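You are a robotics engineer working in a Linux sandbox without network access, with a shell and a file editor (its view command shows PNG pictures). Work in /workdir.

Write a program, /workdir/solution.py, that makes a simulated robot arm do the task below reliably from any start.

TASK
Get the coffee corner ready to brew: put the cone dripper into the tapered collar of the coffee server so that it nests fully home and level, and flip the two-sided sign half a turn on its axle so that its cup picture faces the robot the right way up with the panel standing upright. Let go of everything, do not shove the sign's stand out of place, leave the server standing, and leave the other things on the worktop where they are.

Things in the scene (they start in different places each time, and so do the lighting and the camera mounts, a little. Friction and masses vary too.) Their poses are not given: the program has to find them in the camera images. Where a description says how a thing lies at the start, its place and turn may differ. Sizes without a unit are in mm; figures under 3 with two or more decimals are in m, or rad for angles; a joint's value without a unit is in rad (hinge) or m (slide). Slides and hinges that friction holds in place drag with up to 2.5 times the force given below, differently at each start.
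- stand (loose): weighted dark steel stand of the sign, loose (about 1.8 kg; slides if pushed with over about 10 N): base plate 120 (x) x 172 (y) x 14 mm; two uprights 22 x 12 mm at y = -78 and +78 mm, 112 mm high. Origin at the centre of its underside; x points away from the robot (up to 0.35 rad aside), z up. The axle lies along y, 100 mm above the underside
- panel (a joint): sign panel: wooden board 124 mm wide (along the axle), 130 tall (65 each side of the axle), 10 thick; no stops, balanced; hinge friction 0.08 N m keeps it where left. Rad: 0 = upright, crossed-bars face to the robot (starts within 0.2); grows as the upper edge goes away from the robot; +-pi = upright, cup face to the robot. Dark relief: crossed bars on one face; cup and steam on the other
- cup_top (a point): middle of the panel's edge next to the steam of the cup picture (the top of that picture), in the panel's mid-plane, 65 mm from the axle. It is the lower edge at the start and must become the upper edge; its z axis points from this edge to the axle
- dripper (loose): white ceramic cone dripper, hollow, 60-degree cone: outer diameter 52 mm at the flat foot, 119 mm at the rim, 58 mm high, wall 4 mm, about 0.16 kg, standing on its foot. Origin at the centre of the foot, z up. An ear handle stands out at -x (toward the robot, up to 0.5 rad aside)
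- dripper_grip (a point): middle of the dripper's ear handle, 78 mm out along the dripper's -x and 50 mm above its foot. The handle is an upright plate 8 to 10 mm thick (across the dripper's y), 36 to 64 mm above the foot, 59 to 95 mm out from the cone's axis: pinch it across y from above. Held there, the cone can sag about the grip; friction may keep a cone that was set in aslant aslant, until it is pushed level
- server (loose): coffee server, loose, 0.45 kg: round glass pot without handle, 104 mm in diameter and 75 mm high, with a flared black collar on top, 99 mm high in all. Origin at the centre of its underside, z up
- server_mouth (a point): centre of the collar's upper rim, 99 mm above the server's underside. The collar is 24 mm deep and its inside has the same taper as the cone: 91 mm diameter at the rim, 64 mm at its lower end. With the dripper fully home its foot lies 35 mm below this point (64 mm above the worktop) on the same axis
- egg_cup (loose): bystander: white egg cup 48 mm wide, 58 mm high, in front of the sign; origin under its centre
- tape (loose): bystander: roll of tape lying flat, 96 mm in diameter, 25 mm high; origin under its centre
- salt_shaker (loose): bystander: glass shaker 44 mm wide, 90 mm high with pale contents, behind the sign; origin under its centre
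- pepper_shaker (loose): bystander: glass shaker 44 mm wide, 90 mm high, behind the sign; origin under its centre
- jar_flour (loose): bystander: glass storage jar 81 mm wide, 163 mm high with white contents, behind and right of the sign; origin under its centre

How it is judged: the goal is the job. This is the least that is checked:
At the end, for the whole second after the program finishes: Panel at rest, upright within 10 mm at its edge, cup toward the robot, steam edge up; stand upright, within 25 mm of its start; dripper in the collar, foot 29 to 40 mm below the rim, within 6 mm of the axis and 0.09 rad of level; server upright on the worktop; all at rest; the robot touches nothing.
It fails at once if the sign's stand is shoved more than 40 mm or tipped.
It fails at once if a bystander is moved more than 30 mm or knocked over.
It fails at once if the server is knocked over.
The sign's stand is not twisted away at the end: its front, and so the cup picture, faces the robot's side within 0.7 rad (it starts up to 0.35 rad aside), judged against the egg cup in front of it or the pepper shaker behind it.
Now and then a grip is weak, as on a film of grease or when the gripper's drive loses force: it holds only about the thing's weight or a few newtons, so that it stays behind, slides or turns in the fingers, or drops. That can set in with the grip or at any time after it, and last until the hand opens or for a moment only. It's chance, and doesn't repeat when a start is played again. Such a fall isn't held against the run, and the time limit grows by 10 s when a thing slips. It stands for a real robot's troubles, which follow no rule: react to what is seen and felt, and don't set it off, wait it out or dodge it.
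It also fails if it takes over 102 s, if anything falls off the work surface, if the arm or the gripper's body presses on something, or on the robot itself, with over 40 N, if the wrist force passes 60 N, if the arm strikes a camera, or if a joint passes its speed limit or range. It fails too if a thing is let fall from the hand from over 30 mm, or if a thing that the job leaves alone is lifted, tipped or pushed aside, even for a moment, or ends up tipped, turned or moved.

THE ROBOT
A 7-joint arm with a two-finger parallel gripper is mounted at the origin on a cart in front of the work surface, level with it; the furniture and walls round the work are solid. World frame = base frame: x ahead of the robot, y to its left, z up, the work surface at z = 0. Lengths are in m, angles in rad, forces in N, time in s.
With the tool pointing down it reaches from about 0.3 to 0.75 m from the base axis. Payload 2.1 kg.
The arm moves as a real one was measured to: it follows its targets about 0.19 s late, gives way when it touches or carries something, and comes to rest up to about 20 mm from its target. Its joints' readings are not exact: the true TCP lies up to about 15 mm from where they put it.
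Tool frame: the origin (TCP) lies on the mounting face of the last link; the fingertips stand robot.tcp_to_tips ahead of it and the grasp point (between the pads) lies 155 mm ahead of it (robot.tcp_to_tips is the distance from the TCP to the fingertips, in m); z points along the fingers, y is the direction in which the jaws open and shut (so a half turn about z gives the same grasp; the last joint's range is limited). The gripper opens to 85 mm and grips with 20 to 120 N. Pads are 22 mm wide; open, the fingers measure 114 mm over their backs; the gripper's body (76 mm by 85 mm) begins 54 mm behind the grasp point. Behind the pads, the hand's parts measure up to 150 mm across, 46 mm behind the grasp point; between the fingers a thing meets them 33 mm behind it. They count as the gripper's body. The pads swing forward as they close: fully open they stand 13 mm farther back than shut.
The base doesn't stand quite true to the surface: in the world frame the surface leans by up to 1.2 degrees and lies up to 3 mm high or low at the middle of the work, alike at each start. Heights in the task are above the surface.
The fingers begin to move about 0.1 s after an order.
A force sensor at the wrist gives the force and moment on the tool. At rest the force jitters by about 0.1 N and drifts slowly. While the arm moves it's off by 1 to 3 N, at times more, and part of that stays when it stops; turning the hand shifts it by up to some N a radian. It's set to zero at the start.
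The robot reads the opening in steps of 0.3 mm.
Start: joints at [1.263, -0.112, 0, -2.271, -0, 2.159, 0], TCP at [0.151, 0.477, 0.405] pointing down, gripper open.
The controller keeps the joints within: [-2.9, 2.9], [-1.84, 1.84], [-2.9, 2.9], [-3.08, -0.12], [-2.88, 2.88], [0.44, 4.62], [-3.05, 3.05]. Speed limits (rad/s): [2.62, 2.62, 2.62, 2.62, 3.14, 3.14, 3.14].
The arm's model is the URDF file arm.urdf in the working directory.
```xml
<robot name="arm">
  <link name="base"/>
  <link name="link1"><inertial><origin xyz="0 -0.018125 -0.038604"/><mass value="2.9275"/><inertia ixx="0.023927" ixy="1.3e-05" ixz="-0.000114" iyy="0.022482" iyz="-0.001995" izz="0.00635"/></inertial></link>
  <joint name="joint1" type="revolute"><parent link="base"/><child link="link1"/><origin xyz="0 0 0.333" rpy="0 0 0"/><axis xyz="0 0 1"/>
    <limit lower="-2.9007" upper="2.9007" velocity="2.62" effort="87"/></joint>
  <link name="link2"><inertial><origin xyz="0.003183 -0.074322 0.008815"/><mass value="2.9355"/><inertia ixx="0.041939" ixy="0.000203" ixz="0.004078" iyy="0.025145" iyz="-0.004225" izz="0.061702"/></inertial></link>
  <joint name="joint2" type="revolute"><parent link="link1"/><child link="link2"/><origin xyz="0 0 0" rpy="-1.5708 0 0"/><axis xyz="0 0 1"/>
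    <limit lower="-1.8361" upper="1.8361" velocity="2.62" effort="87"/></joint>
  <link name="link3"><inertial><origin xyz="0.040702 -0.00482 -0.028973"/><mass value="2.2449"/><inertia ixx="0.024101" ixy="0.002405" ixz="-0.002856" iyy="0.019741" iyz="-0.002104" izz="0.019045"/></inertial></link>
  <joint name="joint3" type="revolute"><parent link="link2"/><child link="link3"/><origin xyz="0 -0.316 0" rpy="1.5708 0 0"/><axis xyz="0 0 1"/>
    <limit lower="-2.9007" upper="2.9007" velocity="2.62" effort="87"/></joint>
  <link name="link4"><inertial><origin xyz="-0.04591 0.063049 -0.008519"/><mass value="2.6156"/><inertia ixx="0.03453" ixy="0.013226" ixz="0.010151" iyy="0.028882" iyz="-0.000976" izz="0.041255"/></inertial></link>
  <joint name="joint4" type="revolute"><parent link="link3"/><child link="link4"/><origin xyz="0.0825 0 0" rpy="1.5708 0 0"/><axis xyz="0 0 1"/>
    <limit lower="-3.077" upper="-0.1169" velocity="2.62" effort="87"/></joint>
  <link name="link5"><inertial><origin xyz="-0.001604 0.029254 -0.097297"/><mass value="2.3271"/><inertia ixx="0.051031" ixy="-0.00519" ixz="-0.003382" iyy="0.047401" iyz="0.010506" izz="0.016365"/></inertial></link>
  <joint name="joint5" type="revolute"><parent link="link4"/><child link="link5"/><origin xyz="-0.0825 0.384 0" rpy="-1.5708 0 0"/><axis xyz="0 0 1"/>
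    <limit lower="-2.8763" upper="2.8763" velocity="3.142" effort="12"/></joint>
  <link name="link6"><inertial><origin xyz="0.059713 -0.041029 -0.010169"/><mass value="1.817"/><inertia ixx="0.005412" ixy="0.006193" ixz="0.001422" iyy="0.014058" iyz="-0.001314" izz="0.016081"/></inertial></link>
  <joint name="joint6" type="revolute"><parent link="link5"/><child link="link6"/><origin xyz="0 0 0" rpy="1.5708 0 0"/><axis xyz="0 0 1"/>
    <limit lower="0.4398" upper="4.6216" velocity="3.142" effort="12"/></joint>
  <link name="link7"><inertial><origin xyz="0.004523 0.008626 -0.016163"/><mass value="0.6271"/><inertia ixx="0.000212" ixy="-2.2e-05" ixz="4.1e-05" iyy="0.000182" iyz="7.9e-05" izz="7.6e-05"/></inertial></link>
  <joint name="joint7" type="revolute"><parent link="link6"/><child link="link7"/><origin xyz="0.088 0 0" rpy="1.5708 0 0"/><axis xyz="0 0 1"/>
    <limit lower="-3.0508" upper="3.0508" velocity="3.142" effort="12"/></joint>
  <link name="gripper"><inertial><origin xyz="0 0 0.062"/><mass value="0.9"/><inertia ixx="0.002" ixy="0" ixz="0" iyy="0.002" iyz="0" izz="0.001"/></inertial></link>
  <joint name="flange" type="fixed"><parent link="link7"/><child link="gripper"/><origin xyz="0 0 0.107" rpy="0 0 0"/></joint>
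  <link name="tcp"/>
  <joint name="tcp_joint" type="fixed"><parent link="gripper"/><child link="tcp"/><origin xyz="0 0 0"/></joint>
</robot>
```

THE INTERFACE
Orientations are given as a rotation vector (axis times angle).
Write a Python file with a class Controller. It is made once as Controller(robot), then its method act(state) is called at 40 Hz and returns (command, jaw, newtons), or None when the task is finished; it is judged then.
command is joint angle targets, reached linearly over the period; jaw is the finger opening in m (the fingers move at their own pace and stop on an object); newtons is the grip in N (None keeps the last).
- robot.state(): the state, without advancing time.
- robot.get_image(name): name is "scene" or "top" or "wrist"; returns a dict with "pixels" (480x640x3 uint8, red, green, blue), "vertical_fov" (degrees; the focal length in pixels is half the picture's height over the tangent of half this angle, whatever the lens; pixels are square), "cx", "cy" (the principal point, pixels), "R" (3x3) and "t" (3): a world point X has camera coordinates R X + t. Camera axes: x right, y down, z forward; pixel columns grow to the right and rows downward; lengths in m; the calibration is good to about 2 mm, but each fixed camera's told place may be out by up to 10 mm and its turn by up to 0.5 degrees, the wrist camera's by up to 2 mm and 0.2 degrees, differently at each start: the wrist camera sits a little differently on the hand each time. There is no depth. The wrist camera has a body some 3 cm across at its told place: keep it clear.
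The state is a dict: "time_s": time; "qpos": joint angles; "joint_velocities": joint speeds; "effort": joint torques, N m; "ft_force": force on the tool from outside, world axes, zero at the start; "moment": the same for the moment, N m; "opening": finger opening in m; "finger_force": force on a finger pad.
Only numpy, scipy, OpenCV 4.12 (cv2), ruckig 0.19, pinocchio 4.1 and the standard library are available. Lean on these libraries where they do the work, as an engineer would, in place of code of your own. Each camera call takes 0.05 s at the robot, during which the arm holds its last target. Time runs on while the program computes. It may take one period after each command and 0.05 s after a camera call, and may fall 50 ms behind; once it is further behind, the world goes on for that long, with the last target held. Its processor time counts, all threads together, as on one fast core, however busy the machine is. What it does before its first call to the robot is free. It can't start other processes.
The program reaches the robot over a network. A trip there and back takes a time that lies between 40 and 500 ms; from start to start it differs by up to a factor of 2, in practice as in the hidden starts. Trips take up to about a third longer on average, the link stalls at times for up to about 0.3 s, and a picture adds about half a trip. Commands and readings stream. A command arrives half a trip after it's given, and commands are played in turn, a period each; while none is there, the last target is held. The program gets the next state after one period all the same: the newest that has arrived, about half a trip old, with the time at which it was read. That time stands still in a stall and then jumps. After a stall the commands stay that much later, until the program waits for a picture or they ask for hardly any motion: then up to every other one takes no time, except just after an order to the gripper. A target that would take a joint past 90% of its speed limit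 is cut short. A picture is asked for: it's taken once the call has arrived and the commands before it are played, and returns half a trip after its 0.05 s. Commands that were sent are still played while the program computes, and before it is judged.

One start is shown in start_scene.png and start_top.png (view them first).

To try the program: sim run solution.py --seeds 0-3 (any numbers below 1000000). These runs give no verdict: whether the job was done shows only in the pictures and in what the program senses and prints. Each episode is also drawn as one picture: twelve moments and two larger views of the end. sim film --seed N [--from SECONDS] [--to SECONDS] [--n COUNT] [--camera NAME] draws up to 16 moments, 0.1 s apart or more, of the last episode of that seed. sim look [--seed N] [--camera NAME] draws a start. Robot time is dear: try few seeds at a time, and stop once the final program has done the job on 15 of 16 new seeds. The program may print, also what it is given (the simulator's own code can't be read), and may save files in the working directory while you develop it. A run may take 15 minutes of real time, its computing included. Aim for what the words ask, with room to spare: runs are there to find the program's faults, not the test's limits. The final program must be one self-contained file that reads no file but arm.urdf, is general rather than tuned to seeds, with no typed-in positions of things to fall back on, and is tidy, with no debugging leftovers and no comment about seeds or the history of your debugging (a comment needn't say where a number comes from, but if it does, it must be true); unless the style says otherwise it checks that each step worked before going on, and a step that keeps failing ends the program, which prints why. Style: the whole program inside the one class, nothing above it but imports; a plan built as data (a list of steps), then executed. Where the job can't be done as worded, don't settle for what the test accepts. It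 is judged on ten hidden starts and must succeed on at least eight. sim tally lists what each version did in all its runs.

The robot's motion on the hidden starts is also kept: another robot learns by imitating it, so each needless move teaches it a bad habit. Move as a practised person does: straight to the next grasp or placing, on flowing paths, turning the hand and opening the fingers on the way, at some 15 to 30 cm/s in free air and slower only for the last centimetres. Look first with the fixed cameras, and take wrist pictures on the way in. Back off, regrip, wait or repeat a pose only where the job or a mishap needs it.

View /workdir/start_scene.png

View /workdir/start_top.png

```bash
cd /workdir; ls -la; sim --help; sim run --help; sim look --help; sim film --help; nproc; python3 -V
```

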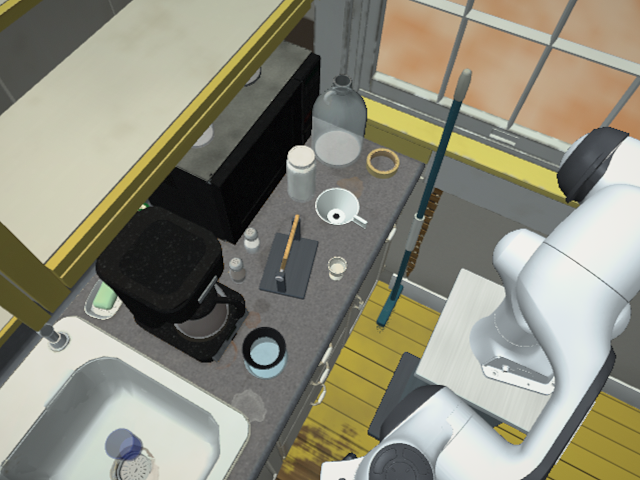

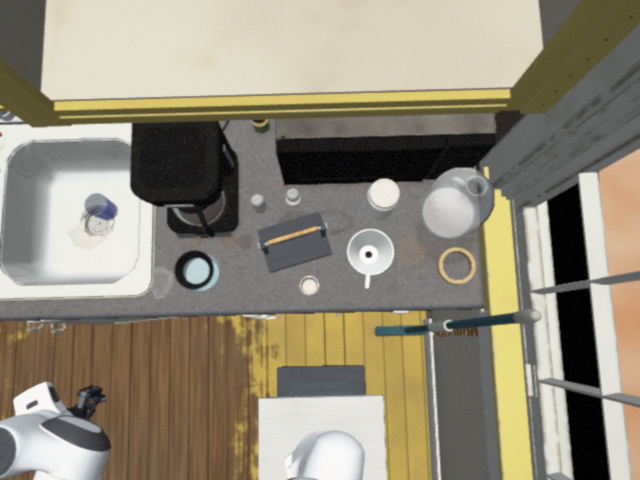

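```text
total 868
drwxr-xr-x  3 agent agent   4096 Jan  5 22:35 .
drwxr-xr-x 23 root  root    4096 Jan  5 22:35 ..
-rw-r--r--  1 agent agent   3543 Jan  1  1970 arm.urdf
drwxr-xr-x  2 agent agent   4096 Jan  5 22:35 pics
-rw-r--r--  1 agent agent 420117 Jan  1  1970 start_scene.png
-rw-r--r--  1 agent agent 446934 Jan  1  1970 start_top.png
usage: sim [-h] {run,look,film,tally} ...

positional arguments:
  {run,look,film,tally}

options:
  -h, --help            show this help message and exit
usage: sim run [-h] [--seeds SEEDS] [--film] program

positional arguments:
  program

options:
  -h, --help     show this help message and exit
  --seeds SEEDS
  --film
usage: sim look [-h] [--seed SEED] [--camera CAMERA]

options:
  -h, --help       show this help message and exit
  --seed SEED
  --camera CAMERA
usage: sim film [-h] [--seed SEED] [--from START] [--to STOP] [--n N]
                [--camera CAMERA]

options:
  -h, --help       show this help message and exit
  --seed SEED
  --from START
  --to STOP
  --n N
  --camera CAMERA
4
Python 3.13.15
```

```bash
cd /workdir; mkdir -p data; cat > grab.py <<'E'
import numpy as np, cv2, pickle, time
class Controller:
    def __init__(s, robot):
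        s.r=robot
    def act(s, st):
        d={}
        print(st, s.r.tcp_to_tips, [a for a in dir(s.r) if not a.startswith('_')])
        for n in ("scene","top","wrist"):
            d[n]=s.r.get_image(n)
            print(n,{k:v for k,v in d[n].items() if k!='pixels'}, -np.array(d[n]['R']).T@d[n]['t'], s.r.state()['time_s'])
        d['state']=st
        k=int(d['top']['pixels'].astype(np.int64).sum()%1000000)
        print('key',k)
        pickle.dump(d,open(f'data/g{k}.pkl','wb'))
        return None
E
time sim run grab.py --seeds 0-1; ls data pics
```

```text
seed 0: ran (2.87 s)
  peaks (forces smoothed over 0.04 s; joint_speed as a share of its limit): {'wrist_N': 0.04, 'joint_speed': 0.0}
  printed:
    {'time_s': 0.0, 'qpos': array([ 1.26297662e+00, -1.04957276e-01, -4.21796179e-05, -2.27017309e+00,
           -2.30265743e-05,  2.15922167e+00,  4.40578385e-05]), 'joint_velocities': array([-0.0027255 , -0.00071445, -0.00148672,  0.00030076,  0.00147411,
            0.00390002,  0.00050437]), 'effort': array([ 4.88056503e-01, -2.77074515e+01,  4.47230609e-01,  2.33427712e+01,
            6.68300142e-01,  2.53713944e+00,  1.06844637e-02]), 'ft_force': array([0., 0., 0.]), 'moment': array([-0.00159525, -0.00103186, -0.0023995 ]), 'finger_force': 0.0, 'opening': 0.085484} 0.1734 ['IKError', 'get_image', 'state', 'tcp_to_tips']
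    scene {'vertical_fov': 51.1861103785581, 'cx': 310.93142274386406, 'cy': 239.23006681634254, 'R': array([[-0.91808736, -0.39567339, -0.02362545],
           [-0.32931185,  0.79456635, -0.5101157 ],
           [ 0.22061119, -0.46055064, -0.85978126]]), 't': array([0.44705939, 0.2190555 , 1.20012255])} [0.21781668 0.55555259 1.15414851] 0.35
    top {'vertical_fov': 48.89761098962252, 'cx': 315.24580572620994, 'cy': 244.52070615565944, 'R': array([[-3.24791774e-04, -9.99950197e-01,  9.97488607e-03],
           [-9.85025630e-01, -1.39983466e-03, -1.72402287e-01],
           [ 1.72407664e-01, -9.88151328e-03, -9.84976118e-01]]), 't': array([0.00865459, 0.53861103, 1.30732755])} [0.3051552  0.0223265  1.38045786] 0.875
    wrist {'vertical_fov': 68.63001755965931, 'cx': 325.5709771163859, 'cy': 243.49380191015905, 'R': array([[-9.52678455e-01,  3.03979792e-01, -2.16553741e-04],
           [ 2.93370619e-01,  9.19615203e-01,  2.61230851e-01],
           [ 7.96080460e-02,  2.48805473e-01, -9.65276331e-01]]), 't': array([-0.01245243, -0.5141684 ,  0.24522565])} [0.1194568  0.41560889 0.37102447] 1.3667
    key 202618
seed 1: ran (2.61 s)
  peaks (forces smoothed over 0.04 s; joint_speed as a share of its limit): {'wrist_N': 0.04, 'joint_speed': 0.0}
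  printed:
    {'time_s': 0.0, 'qpos': array([ 1.26300492e+00, -1.04931344e-01, -8.16414228e-05, -2.27020125e+00,
           -1.50331970e-05,  2.15929652e+00, -1.18720070e-05]), 'joint_velocities': array([-0.00234232,  0.00025867,  0.00351255,  0.00256761,  0.00180303,
            0.00191104,  0.00125508]), 'effort': array([ 4.90546156e-01, -2.76889261e+01,  4.56136435e-01,  2.33648236e+01,
            6.84802315e-01,  2.54425448e+00,  1.03944060e-02]), 'ft_force': array([0., 0., 0.]), 'moment': array([ 0.00236785, -0.00541754,  0.00160283]), 'finger_force': 0.0, 'opening': 0.085484} 0.1734 ['IKError', 'get_image', 'state', 'tcp_to_tips']
    scene {'vertical_fov': 51.1861103785581, 'cx': 310.93142274386406, 'cy': 239.23006681634254, 'R': array([[-0.88910456, -0.45742032, -0.01611641],
           [-0.38564112,  0.76762055, -0.51189806],
           [ 0.24652386, -0.44891574, -0.85889501]]), 't': array([0.49123979, 0.23973787, 1.1904719 ])} [0.23573659 0.57509693 1.15312875] 0.3
    top {'vertical_fov': 48.89761098962252, 'cx': 315.24580572620994, 'cy': 244.52070615565944, 'R': array([[-0.01909989, -0.99977419,  0.0093148 ],
           [-0.98872793,  0.01750347, -0.14869667],
           [ 0.14850005, -0.0120499 , -0.98883898]]), 't': array([0.00602532, 0.50063024, 1.31305643])} [0.30011323 0.01308339 1.37278731] 0.6583
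    wrist {'vertical_fov': 68.63001755965931, 'cx': 325.5709771163859, 'cy': 243.49380191015905, 'R': array([[-9.52678435e-01,  3.03979857e-01, -2.16378097e-04],
           [ 2.93370703e-01,  9.19615102e-01,  2.61231114e-01],
           [ 7.96079814e-02,  2.48805770e-01, -9.65276260e-01]]), 't': array([-0.01245203, -0.51416838,  0.24522518])} [0.11945728 0.41560874 0.37102413] 1.175
    key 141608
2 run
data:
g141608.pkl
g202618.pkl

pics:

real	0m7.509s
user	0m0.027s
sys	0m0.000s
```

```bash
cd /workdir; sim run grab.py --seeds 2-15 > g.log; grep -E "^seed|key" g.log | paste - - ; sim look --seed 3; ls pics data
```

```text
seed 2: ran (2.58 s)	    key 989446
seed 3: ran (2.44 s)	    key 794013
seed 4: ran (3.03 s)	    key 108382
seed 5: ran (2.55 s)	    key 595861
seed 6: ran (2.38 s)	    key 743674
seed 7: ran (2.84 s)	    key 12786
seed 8: ran (2.38 s)	    key 548920
seed 9: ran (2.57 s)	    key 616959
seed 10: ran (2.27 s)	    key 804748
seed 11: ran (2.29 s)	    key 642095
seed 12: ran (2.33 s)	    key 856130
seed 13: ran (2.28 s)	    key 488925
seed 14: ran (2.9 s)	    key 172129
seed 15: ran (2.87 s)	    key 875223
picture: /workdir/pics/look_1.png
data:
g108382.pkl
g12786.pkl
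g141608.pkl
g172129.pkl
g202618.pkl
g488925.pkl
g548920.pkl
g595861.pkl
g616959.pkl
g642095.pkl
g743674.pkl
g794013.pkl
g804748.pkl
g856130.pkl
g875223.pkl
g989446.pkl

pics:
look_1.png
```

```bash
cd /workdir; i=0; for k in 202618 141608 989446 794013 108382 595861 743674 12786 548920 616959 804748 642095 856130 488925 172129 875223; do mv data/g$k.pkl data/s$i.pkl; i=$((i+1)); done
cat > m.py <<'E'
import pickle,cv2,numpy as np
D=[pickle.load(open(f'data/s{i}.pkl','rb')) for i in range(16)]
def mont(L,n): return np.vstack([np.hstack(L[i:i+n]) for i in range(0,len(L),n)])
if __name__=='__main__':
  cv2.imwrite('pics/top.png',mont([cv2.resize(d['top']['pixels'][140:340,130:500,::-1],None,fx=1.3,fy=1.3,interpolation=cv2.INTER_CUBIC) for d in D],4))
  cv2.imwrite('pics/scene.png',mont([cv2.resize(d['scene']['pixels'][120:420,170:440,::-1],None,fx=1.4,fy=1.4,interpolation=cv2.INTER_CUBIC) for d in D],4))
  cv2.imwrite('pics/w.png',D[0]['wrist']['pixels'][...,::-1])
E
python3 m.py
```

View /workdir/pics/top.png

View /workdir/pics/scene.png

View /workdir/pics/w.png

View /workdir/pics/look_1.png

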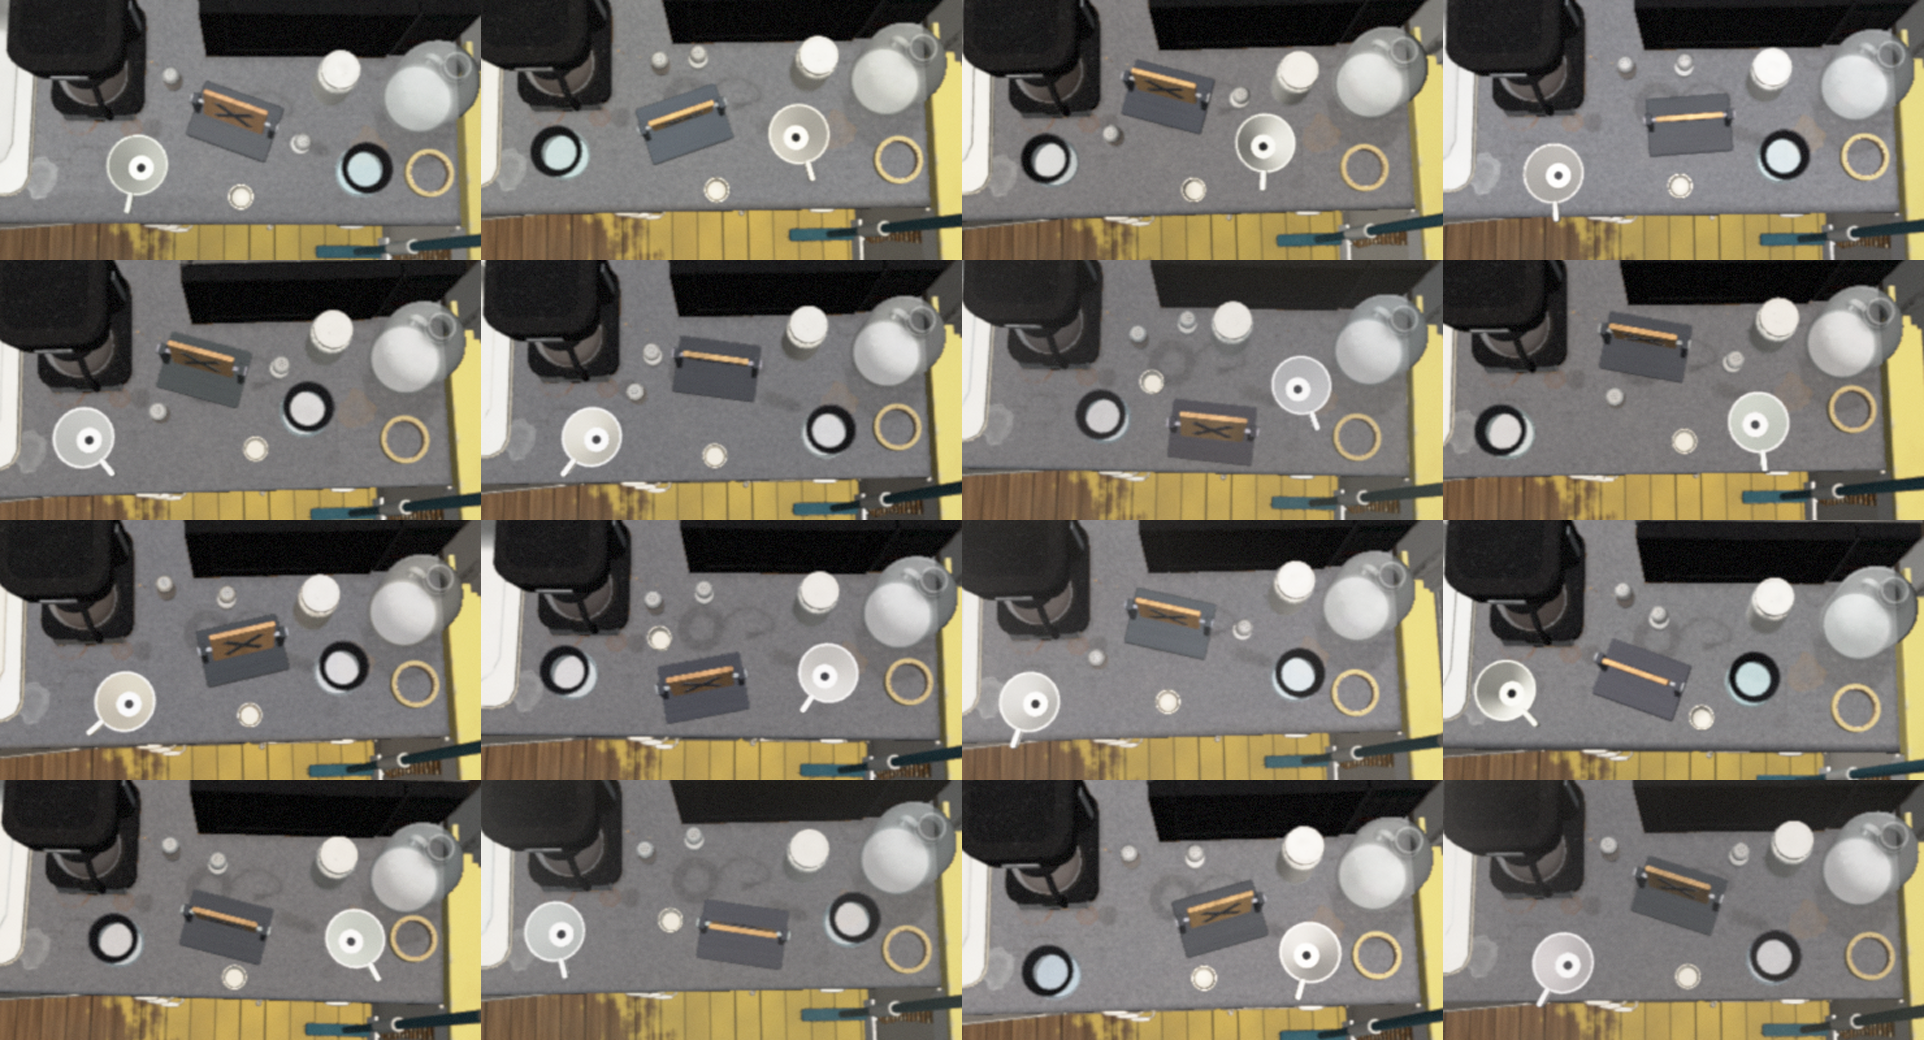

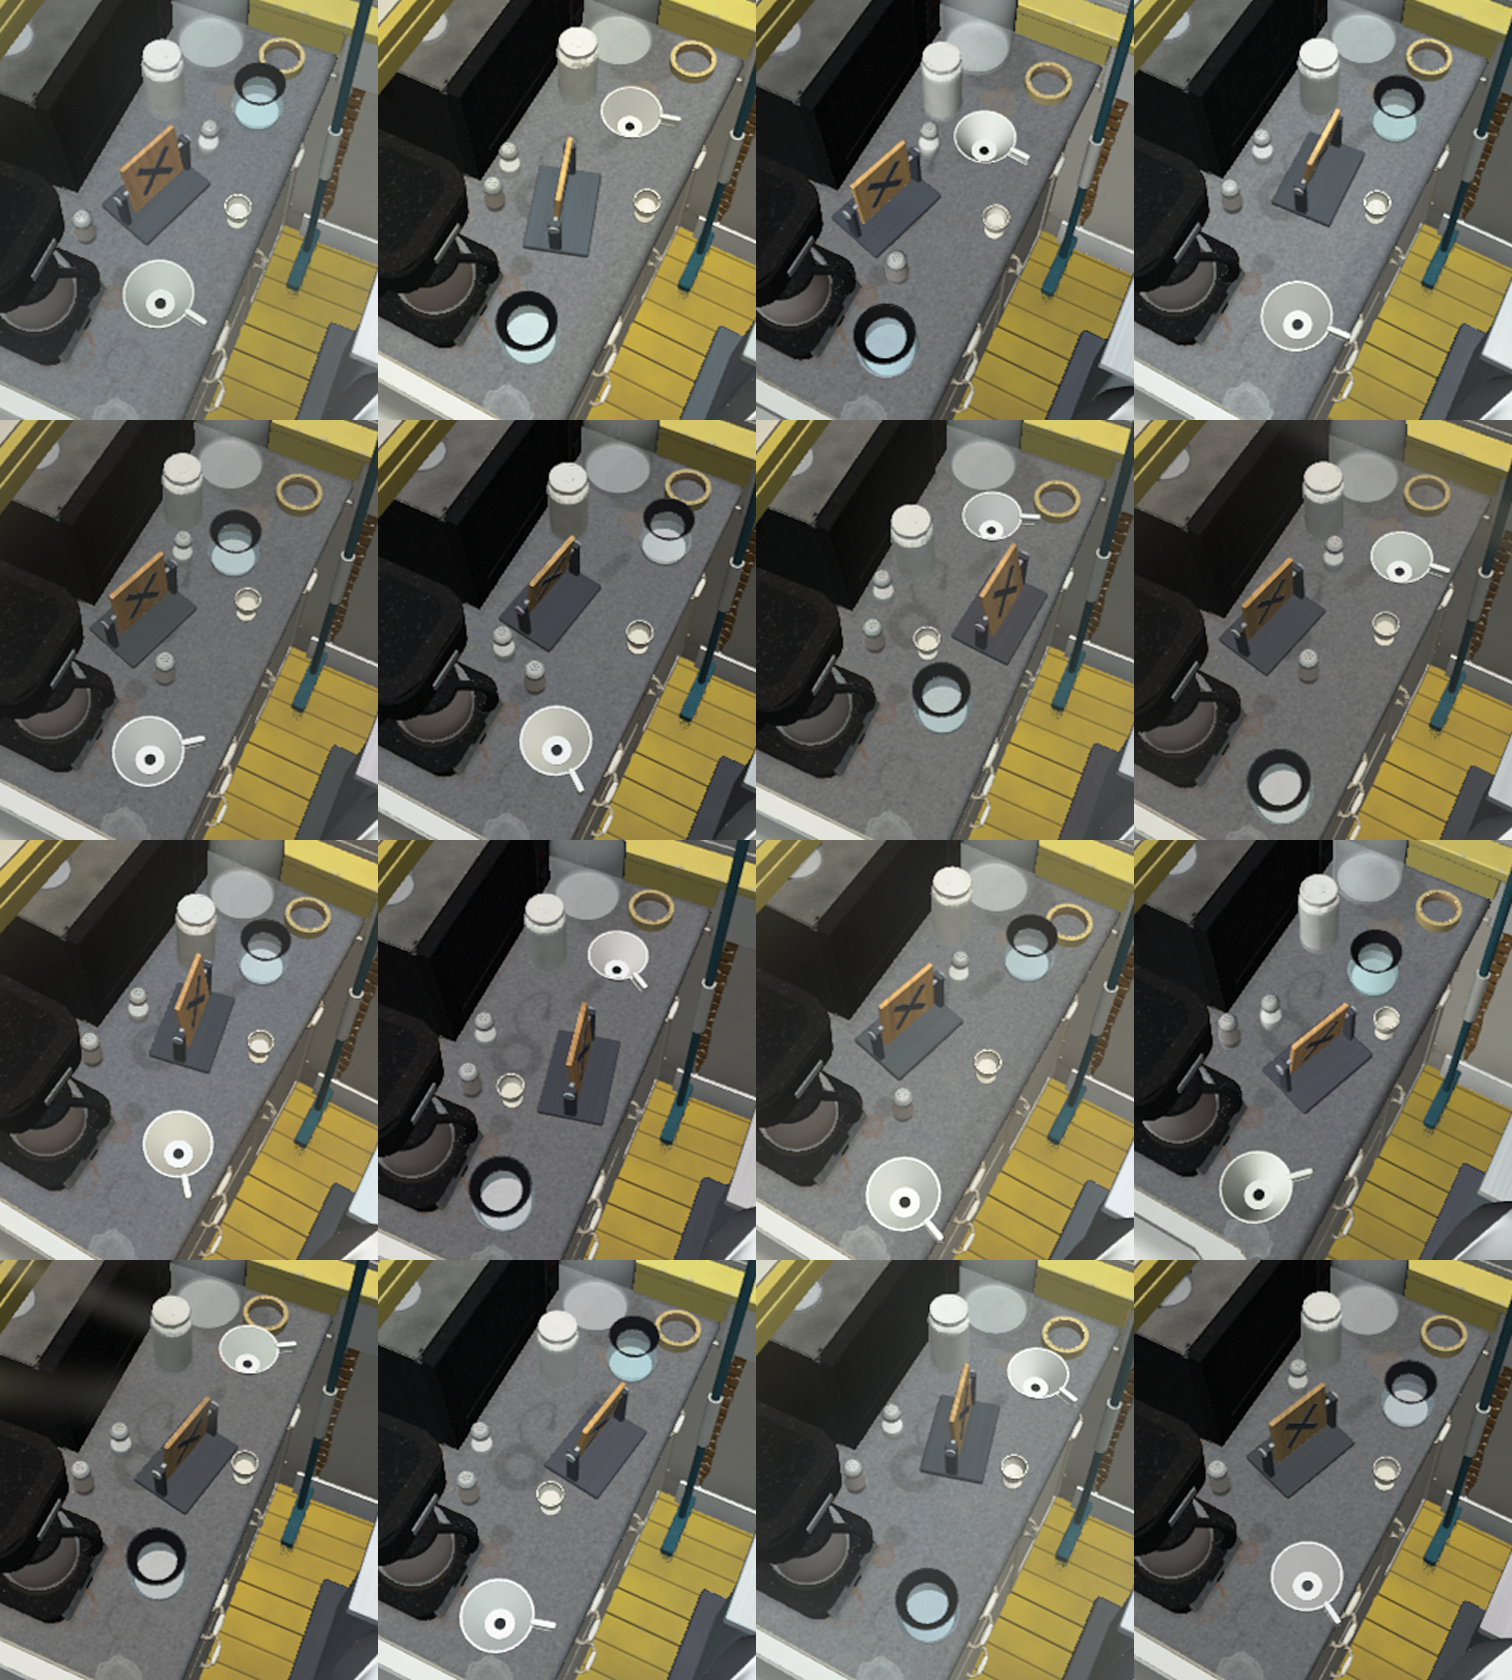

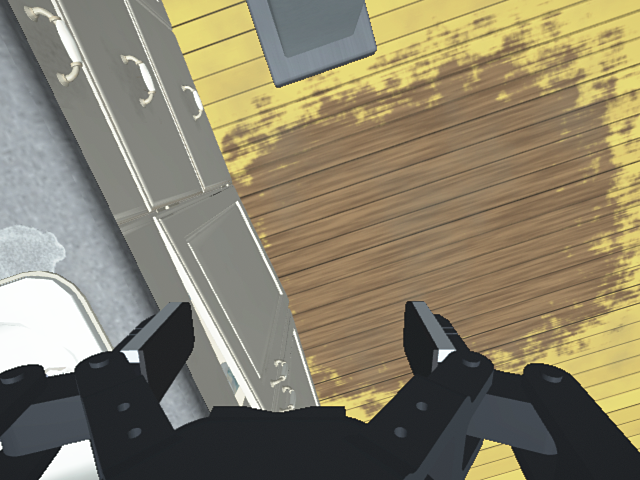

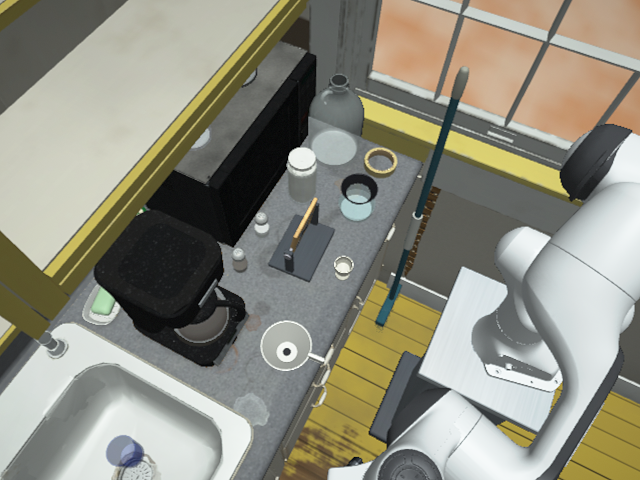

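```bash
cd /workdir; cat > t1.py <<'E'
from m import *
import pinocchio as pin
np.set_printoptions(precision=4,suppress=True)
M=pin.buildModelFromUrdf('arm.urdf');dat=M.createData();f=M.getFrameId('tcp')
for d in D[:3]:
    pin.framesForwardKinematics(M,dat,d['state']['qpos']);T=dat.oMf[f]
    w=d['wrist'];c=-w['R'].T@w['t']
    print(T.translation,'\n',T.rotation,'\ncam',T.rotation.T@(c-T.translation),'\n',T.rotation.T@w['R'].T)
for n in('top','scene'):
    im=cv2.resize(D[3][n]['pixels'][...,::-1],None,fx=2.5,fy=2.5,interpolation=cv2.INTER_CUBIC)
    cv2.imwrite(f'pics/{n}.png',im)
E
python3 t1.py
```

View /workdir/pics/top.png

View /workdir/pics/scene.png

```text
[0.1517 0.4771 0.4017] 
 [[ 0.303   0.953  -0.0018]
 [ 0.953  -0.3031 -0.0057]
 [-0.006   0.     -1.    ]] 
cam [-0.0682 -0.0121  0.0311] 
 [[ 0.001   0.9637  0.267 ]
 [-1.      0.0009  0.0005]
 [ 0.0002 -0.267   0.9637]]
[0.1517 0.4771 0.4017] 
 [[ 0.303   0.953  -0.0018]
 [ 0.953  -0.303  -0.0057]
 [-0.006  -0.     -1.    ]] 
cam [-0.0682 -0.0121  0.031 ] 
 [[ 0.001   0.9637  0.267 ]
 [-1.      0.0009  0.0005]
 [ 0.0002 -0.267   0.9637]]
[0.1517 0.4771 0.4017] 
 [[ 0.303   0.953  -0.0018]
 [ 0.953  -0.303  -0.0057]
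 [-0.0059  0.     -1.    ]] 
cam [-0.0682 -0.0121  0.0311] 
 [[ 0.0011  0.9637  0.2669]
 [-1.      0.001   0.0005]
 [ 0.0002 -0.2669  0.9637]]
```

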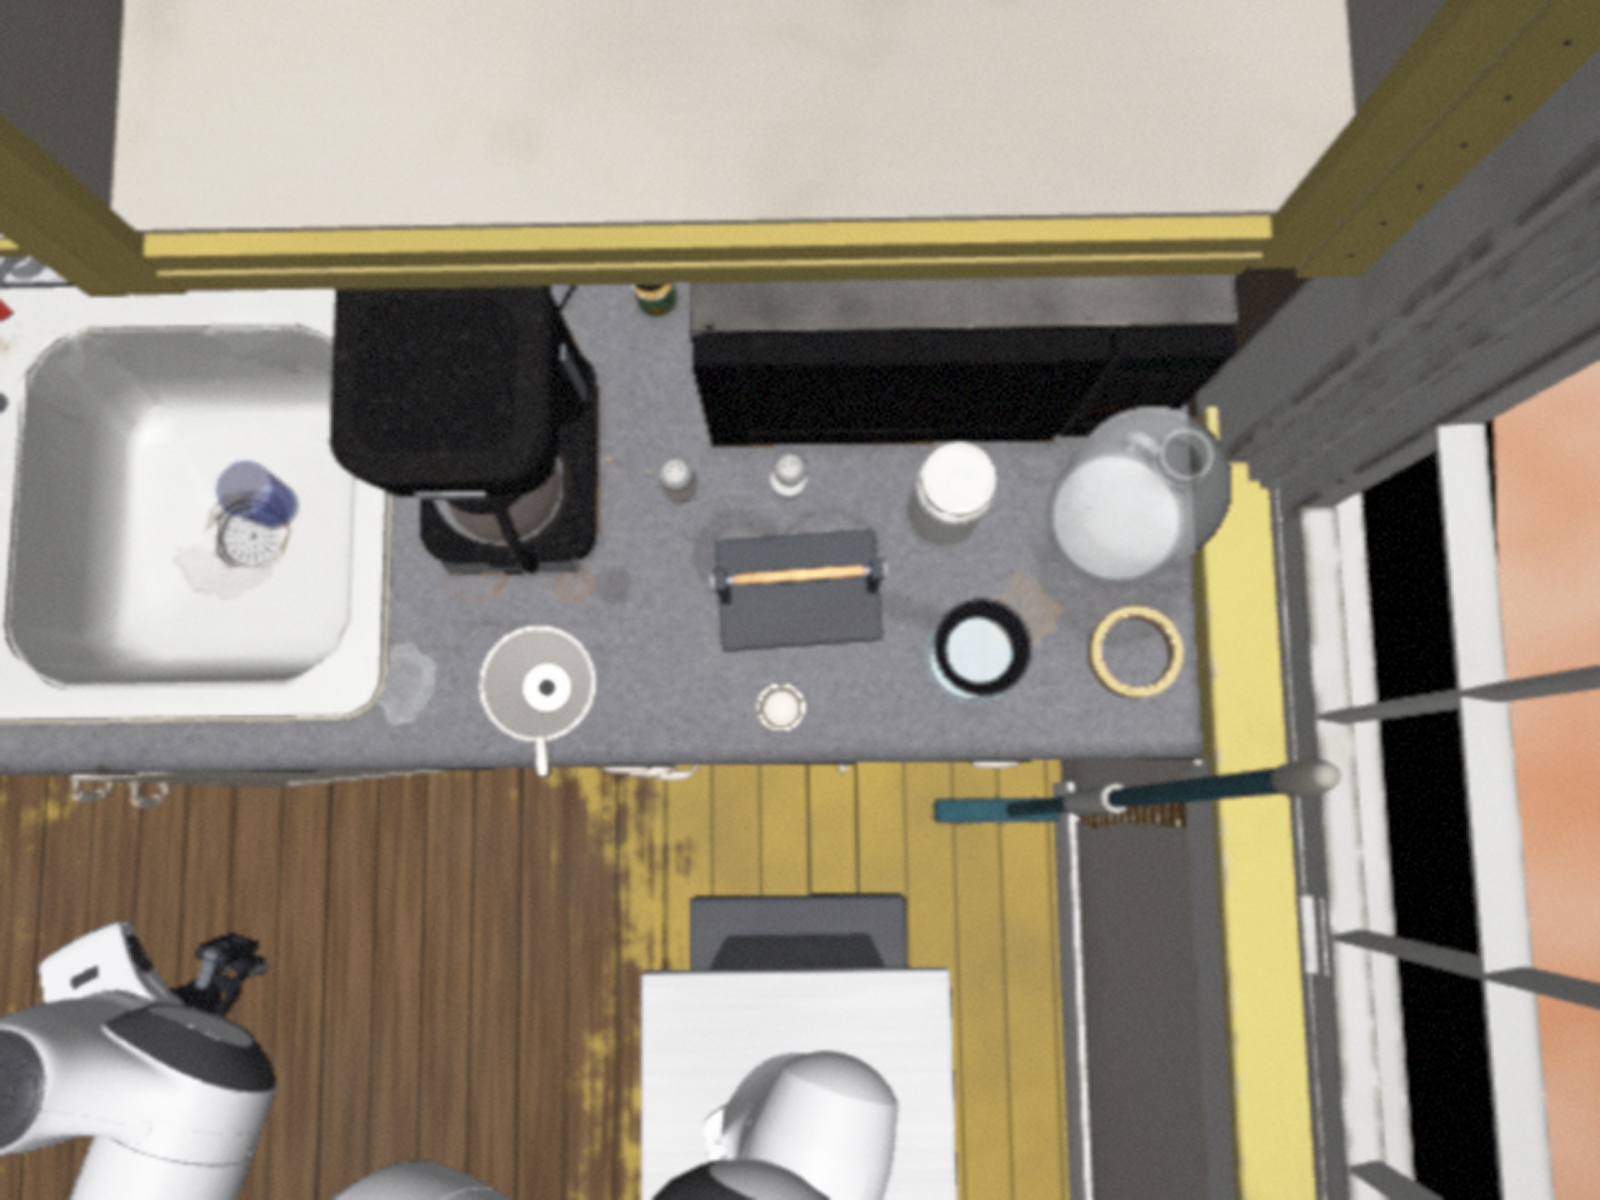

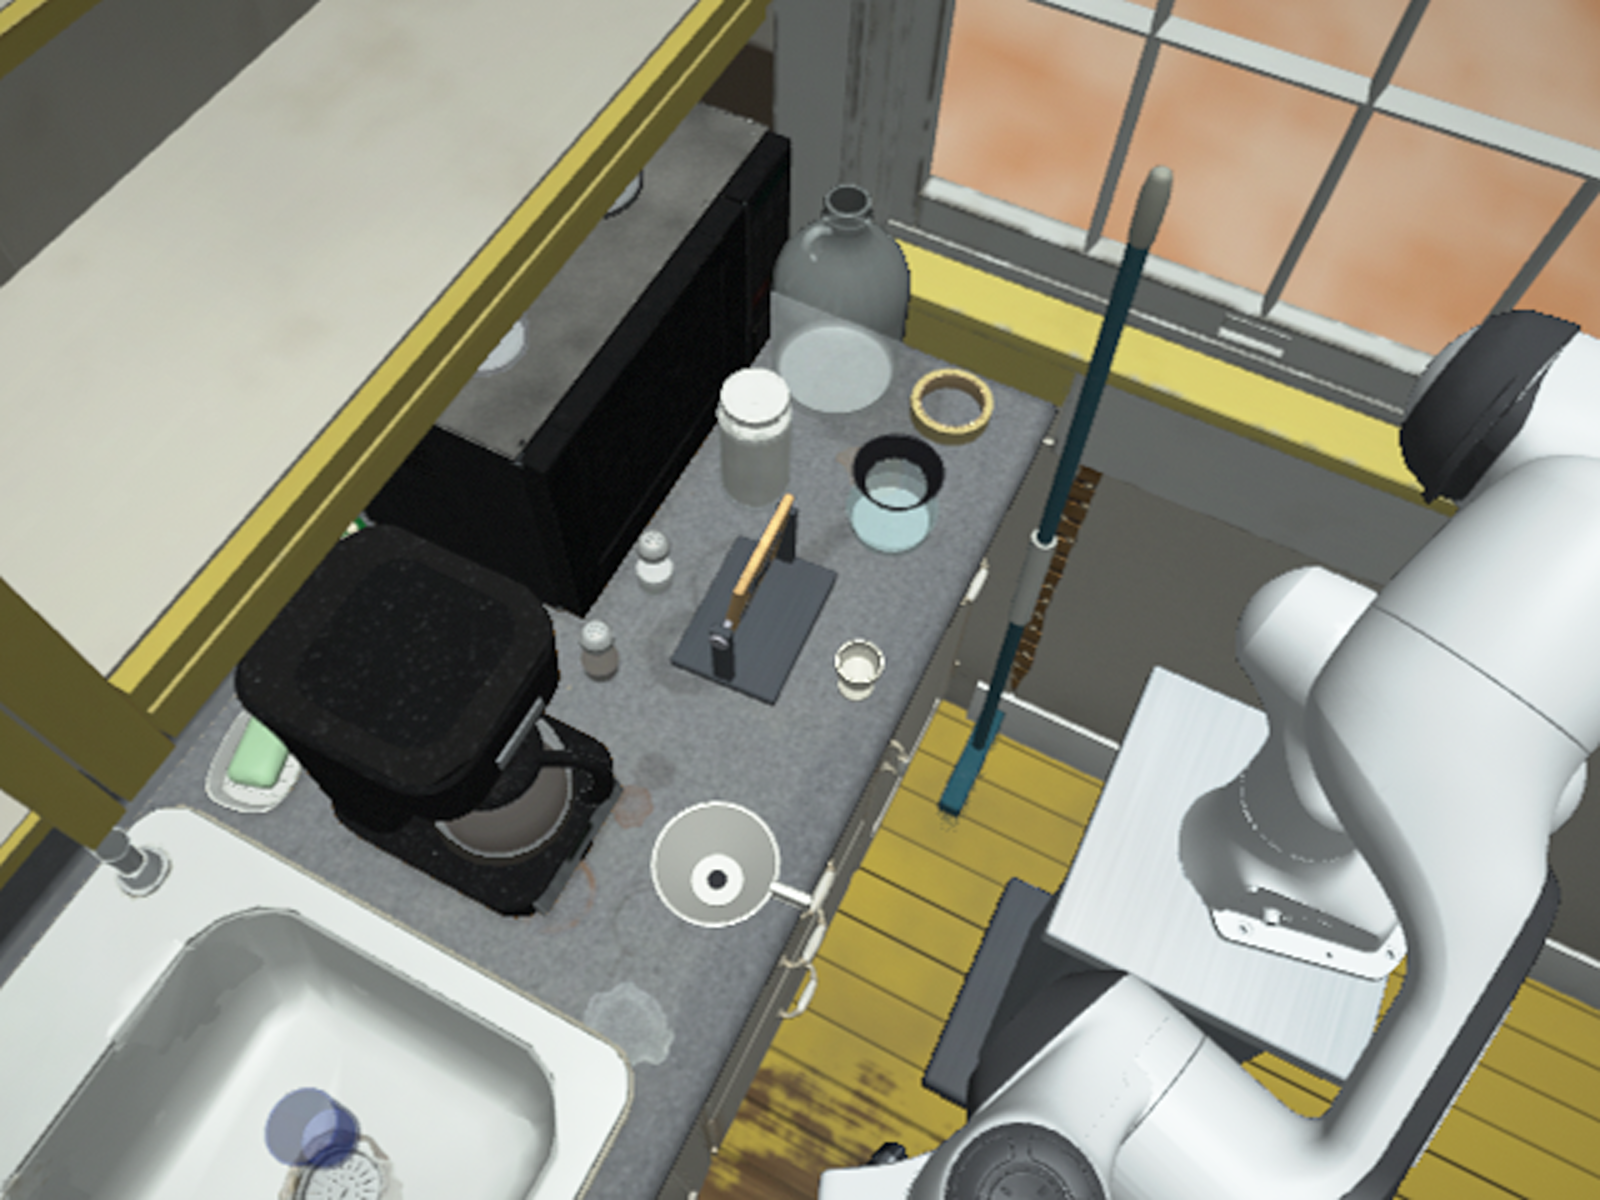

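```bash
cd /workdir; cat > t2.py <<'E'
from m import *
np.set_printoptions(precision=3,suppress=True)
def ray(c,p):
    f=240/np.tan(np.radians(c['vertical_fov'])/2)
    u,v=(np.array(p)+.5)/2.5-.5
    d=c['R'].T@np.array([(u-c['cx'])/f,(v-c['cy'])/f,1]);return -c['R'].T@c['t'],d/np.linalg.norm(d)
def tri(a,b):
    o1,d1=ray(D[3]['top'],a);o2,d2=ray(D[3]['scene'],b)
    s=np.linalg.lstsq(np.c_[d1,-d2],o2-o1,rcond=None)[0]
    return (o1+s[0]*d1+o2+s[1]*d2)/2,np.linalg.norm(o1+s[0]*d1-o2-s[1]*d2).round(3)
def onz(n,a,z):
    o,d=ray(D[3][n],a);return o+d*(z-o[2])/d[2]
for n,a,b in [('mw bottom L',(712,444),(584,613)),('mw top L',(695,364),(543,474)),('mw top R',(1235,355),(790,143)),('bottle',(1186,453),(848,202)),('broom top',(1325,776),(1160,178)),('broom ring',(1112,798),(1043,540)),('shelf corner',(145,255),(130,695)),('cab bottom',(186,292),(126,803)),('cab bot2',(92,295),(86,848)),('coffee bar L',(417,495),(500,762)),('coffee bar R',(485,494),(543,702)),('hole',(547,687),(717,879)),('jar',(958,478),(755,396)),('server',(982,647),(898,472)),('plate',(722,651),(773,700)),('plate',(882,638),(836,573)),('coffee handle',(528,560),(603,765))]:
    print(n,*tri(a,b))
for p in[(335,440),(400,490),(500,485),(555,430)]: print('coffee top',onz('top',p,.33))
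print(onz('top',(800,760),0),onz('top',(1200,750),0))
E
python3 t2.py
```

```text
mw bottom L [0.71  0.075 0.014] 0.005
mw top L [0.713 0.077 0.263] 0.005
mw top R [ 0.715 -0.409  0.266] 0.005
bottle [ 0.625 -0.361  0.262] 0.003
broom top [ 0.336 -0.423  0.36 ] 0.005
broom ring [ 0.33  -0.397 -0.215] 0.008
shelf corner [0.711 0.456 0.502] 0.001
cab bottom [0.748 0.493 0.367] 0.018
cab bot2 [0.715 0.534 0.427] 0.006
coffee bar L [0.595 0.324 0.257] 0.003
coffee bar R [0.595 0.264 0.255] 0.001
hole [ 0.451  0.255 -0.017] 0.005
jar [ 0.634 -0.172  0.148] 0.004
server [ 0.477 -0.201  0.08 ] 0.005
plate [ 0.488  0.066 -0.002] 0.008
plate [ 0.5   -0.107 -0.008] 0.007
coffee handle [0.562 0.25  0.13 ] 0.007
coffee top [0.623 0.373 0.33 ]
coffee top [0.579 0.318 0.33 ]
coffee top [0.583 0.235 0.33 ]
coffee top [0.63 0.19 0.33]
[ 0.367 -0.017  0.   ] [ 0.372 -0.44   0.   ]
```

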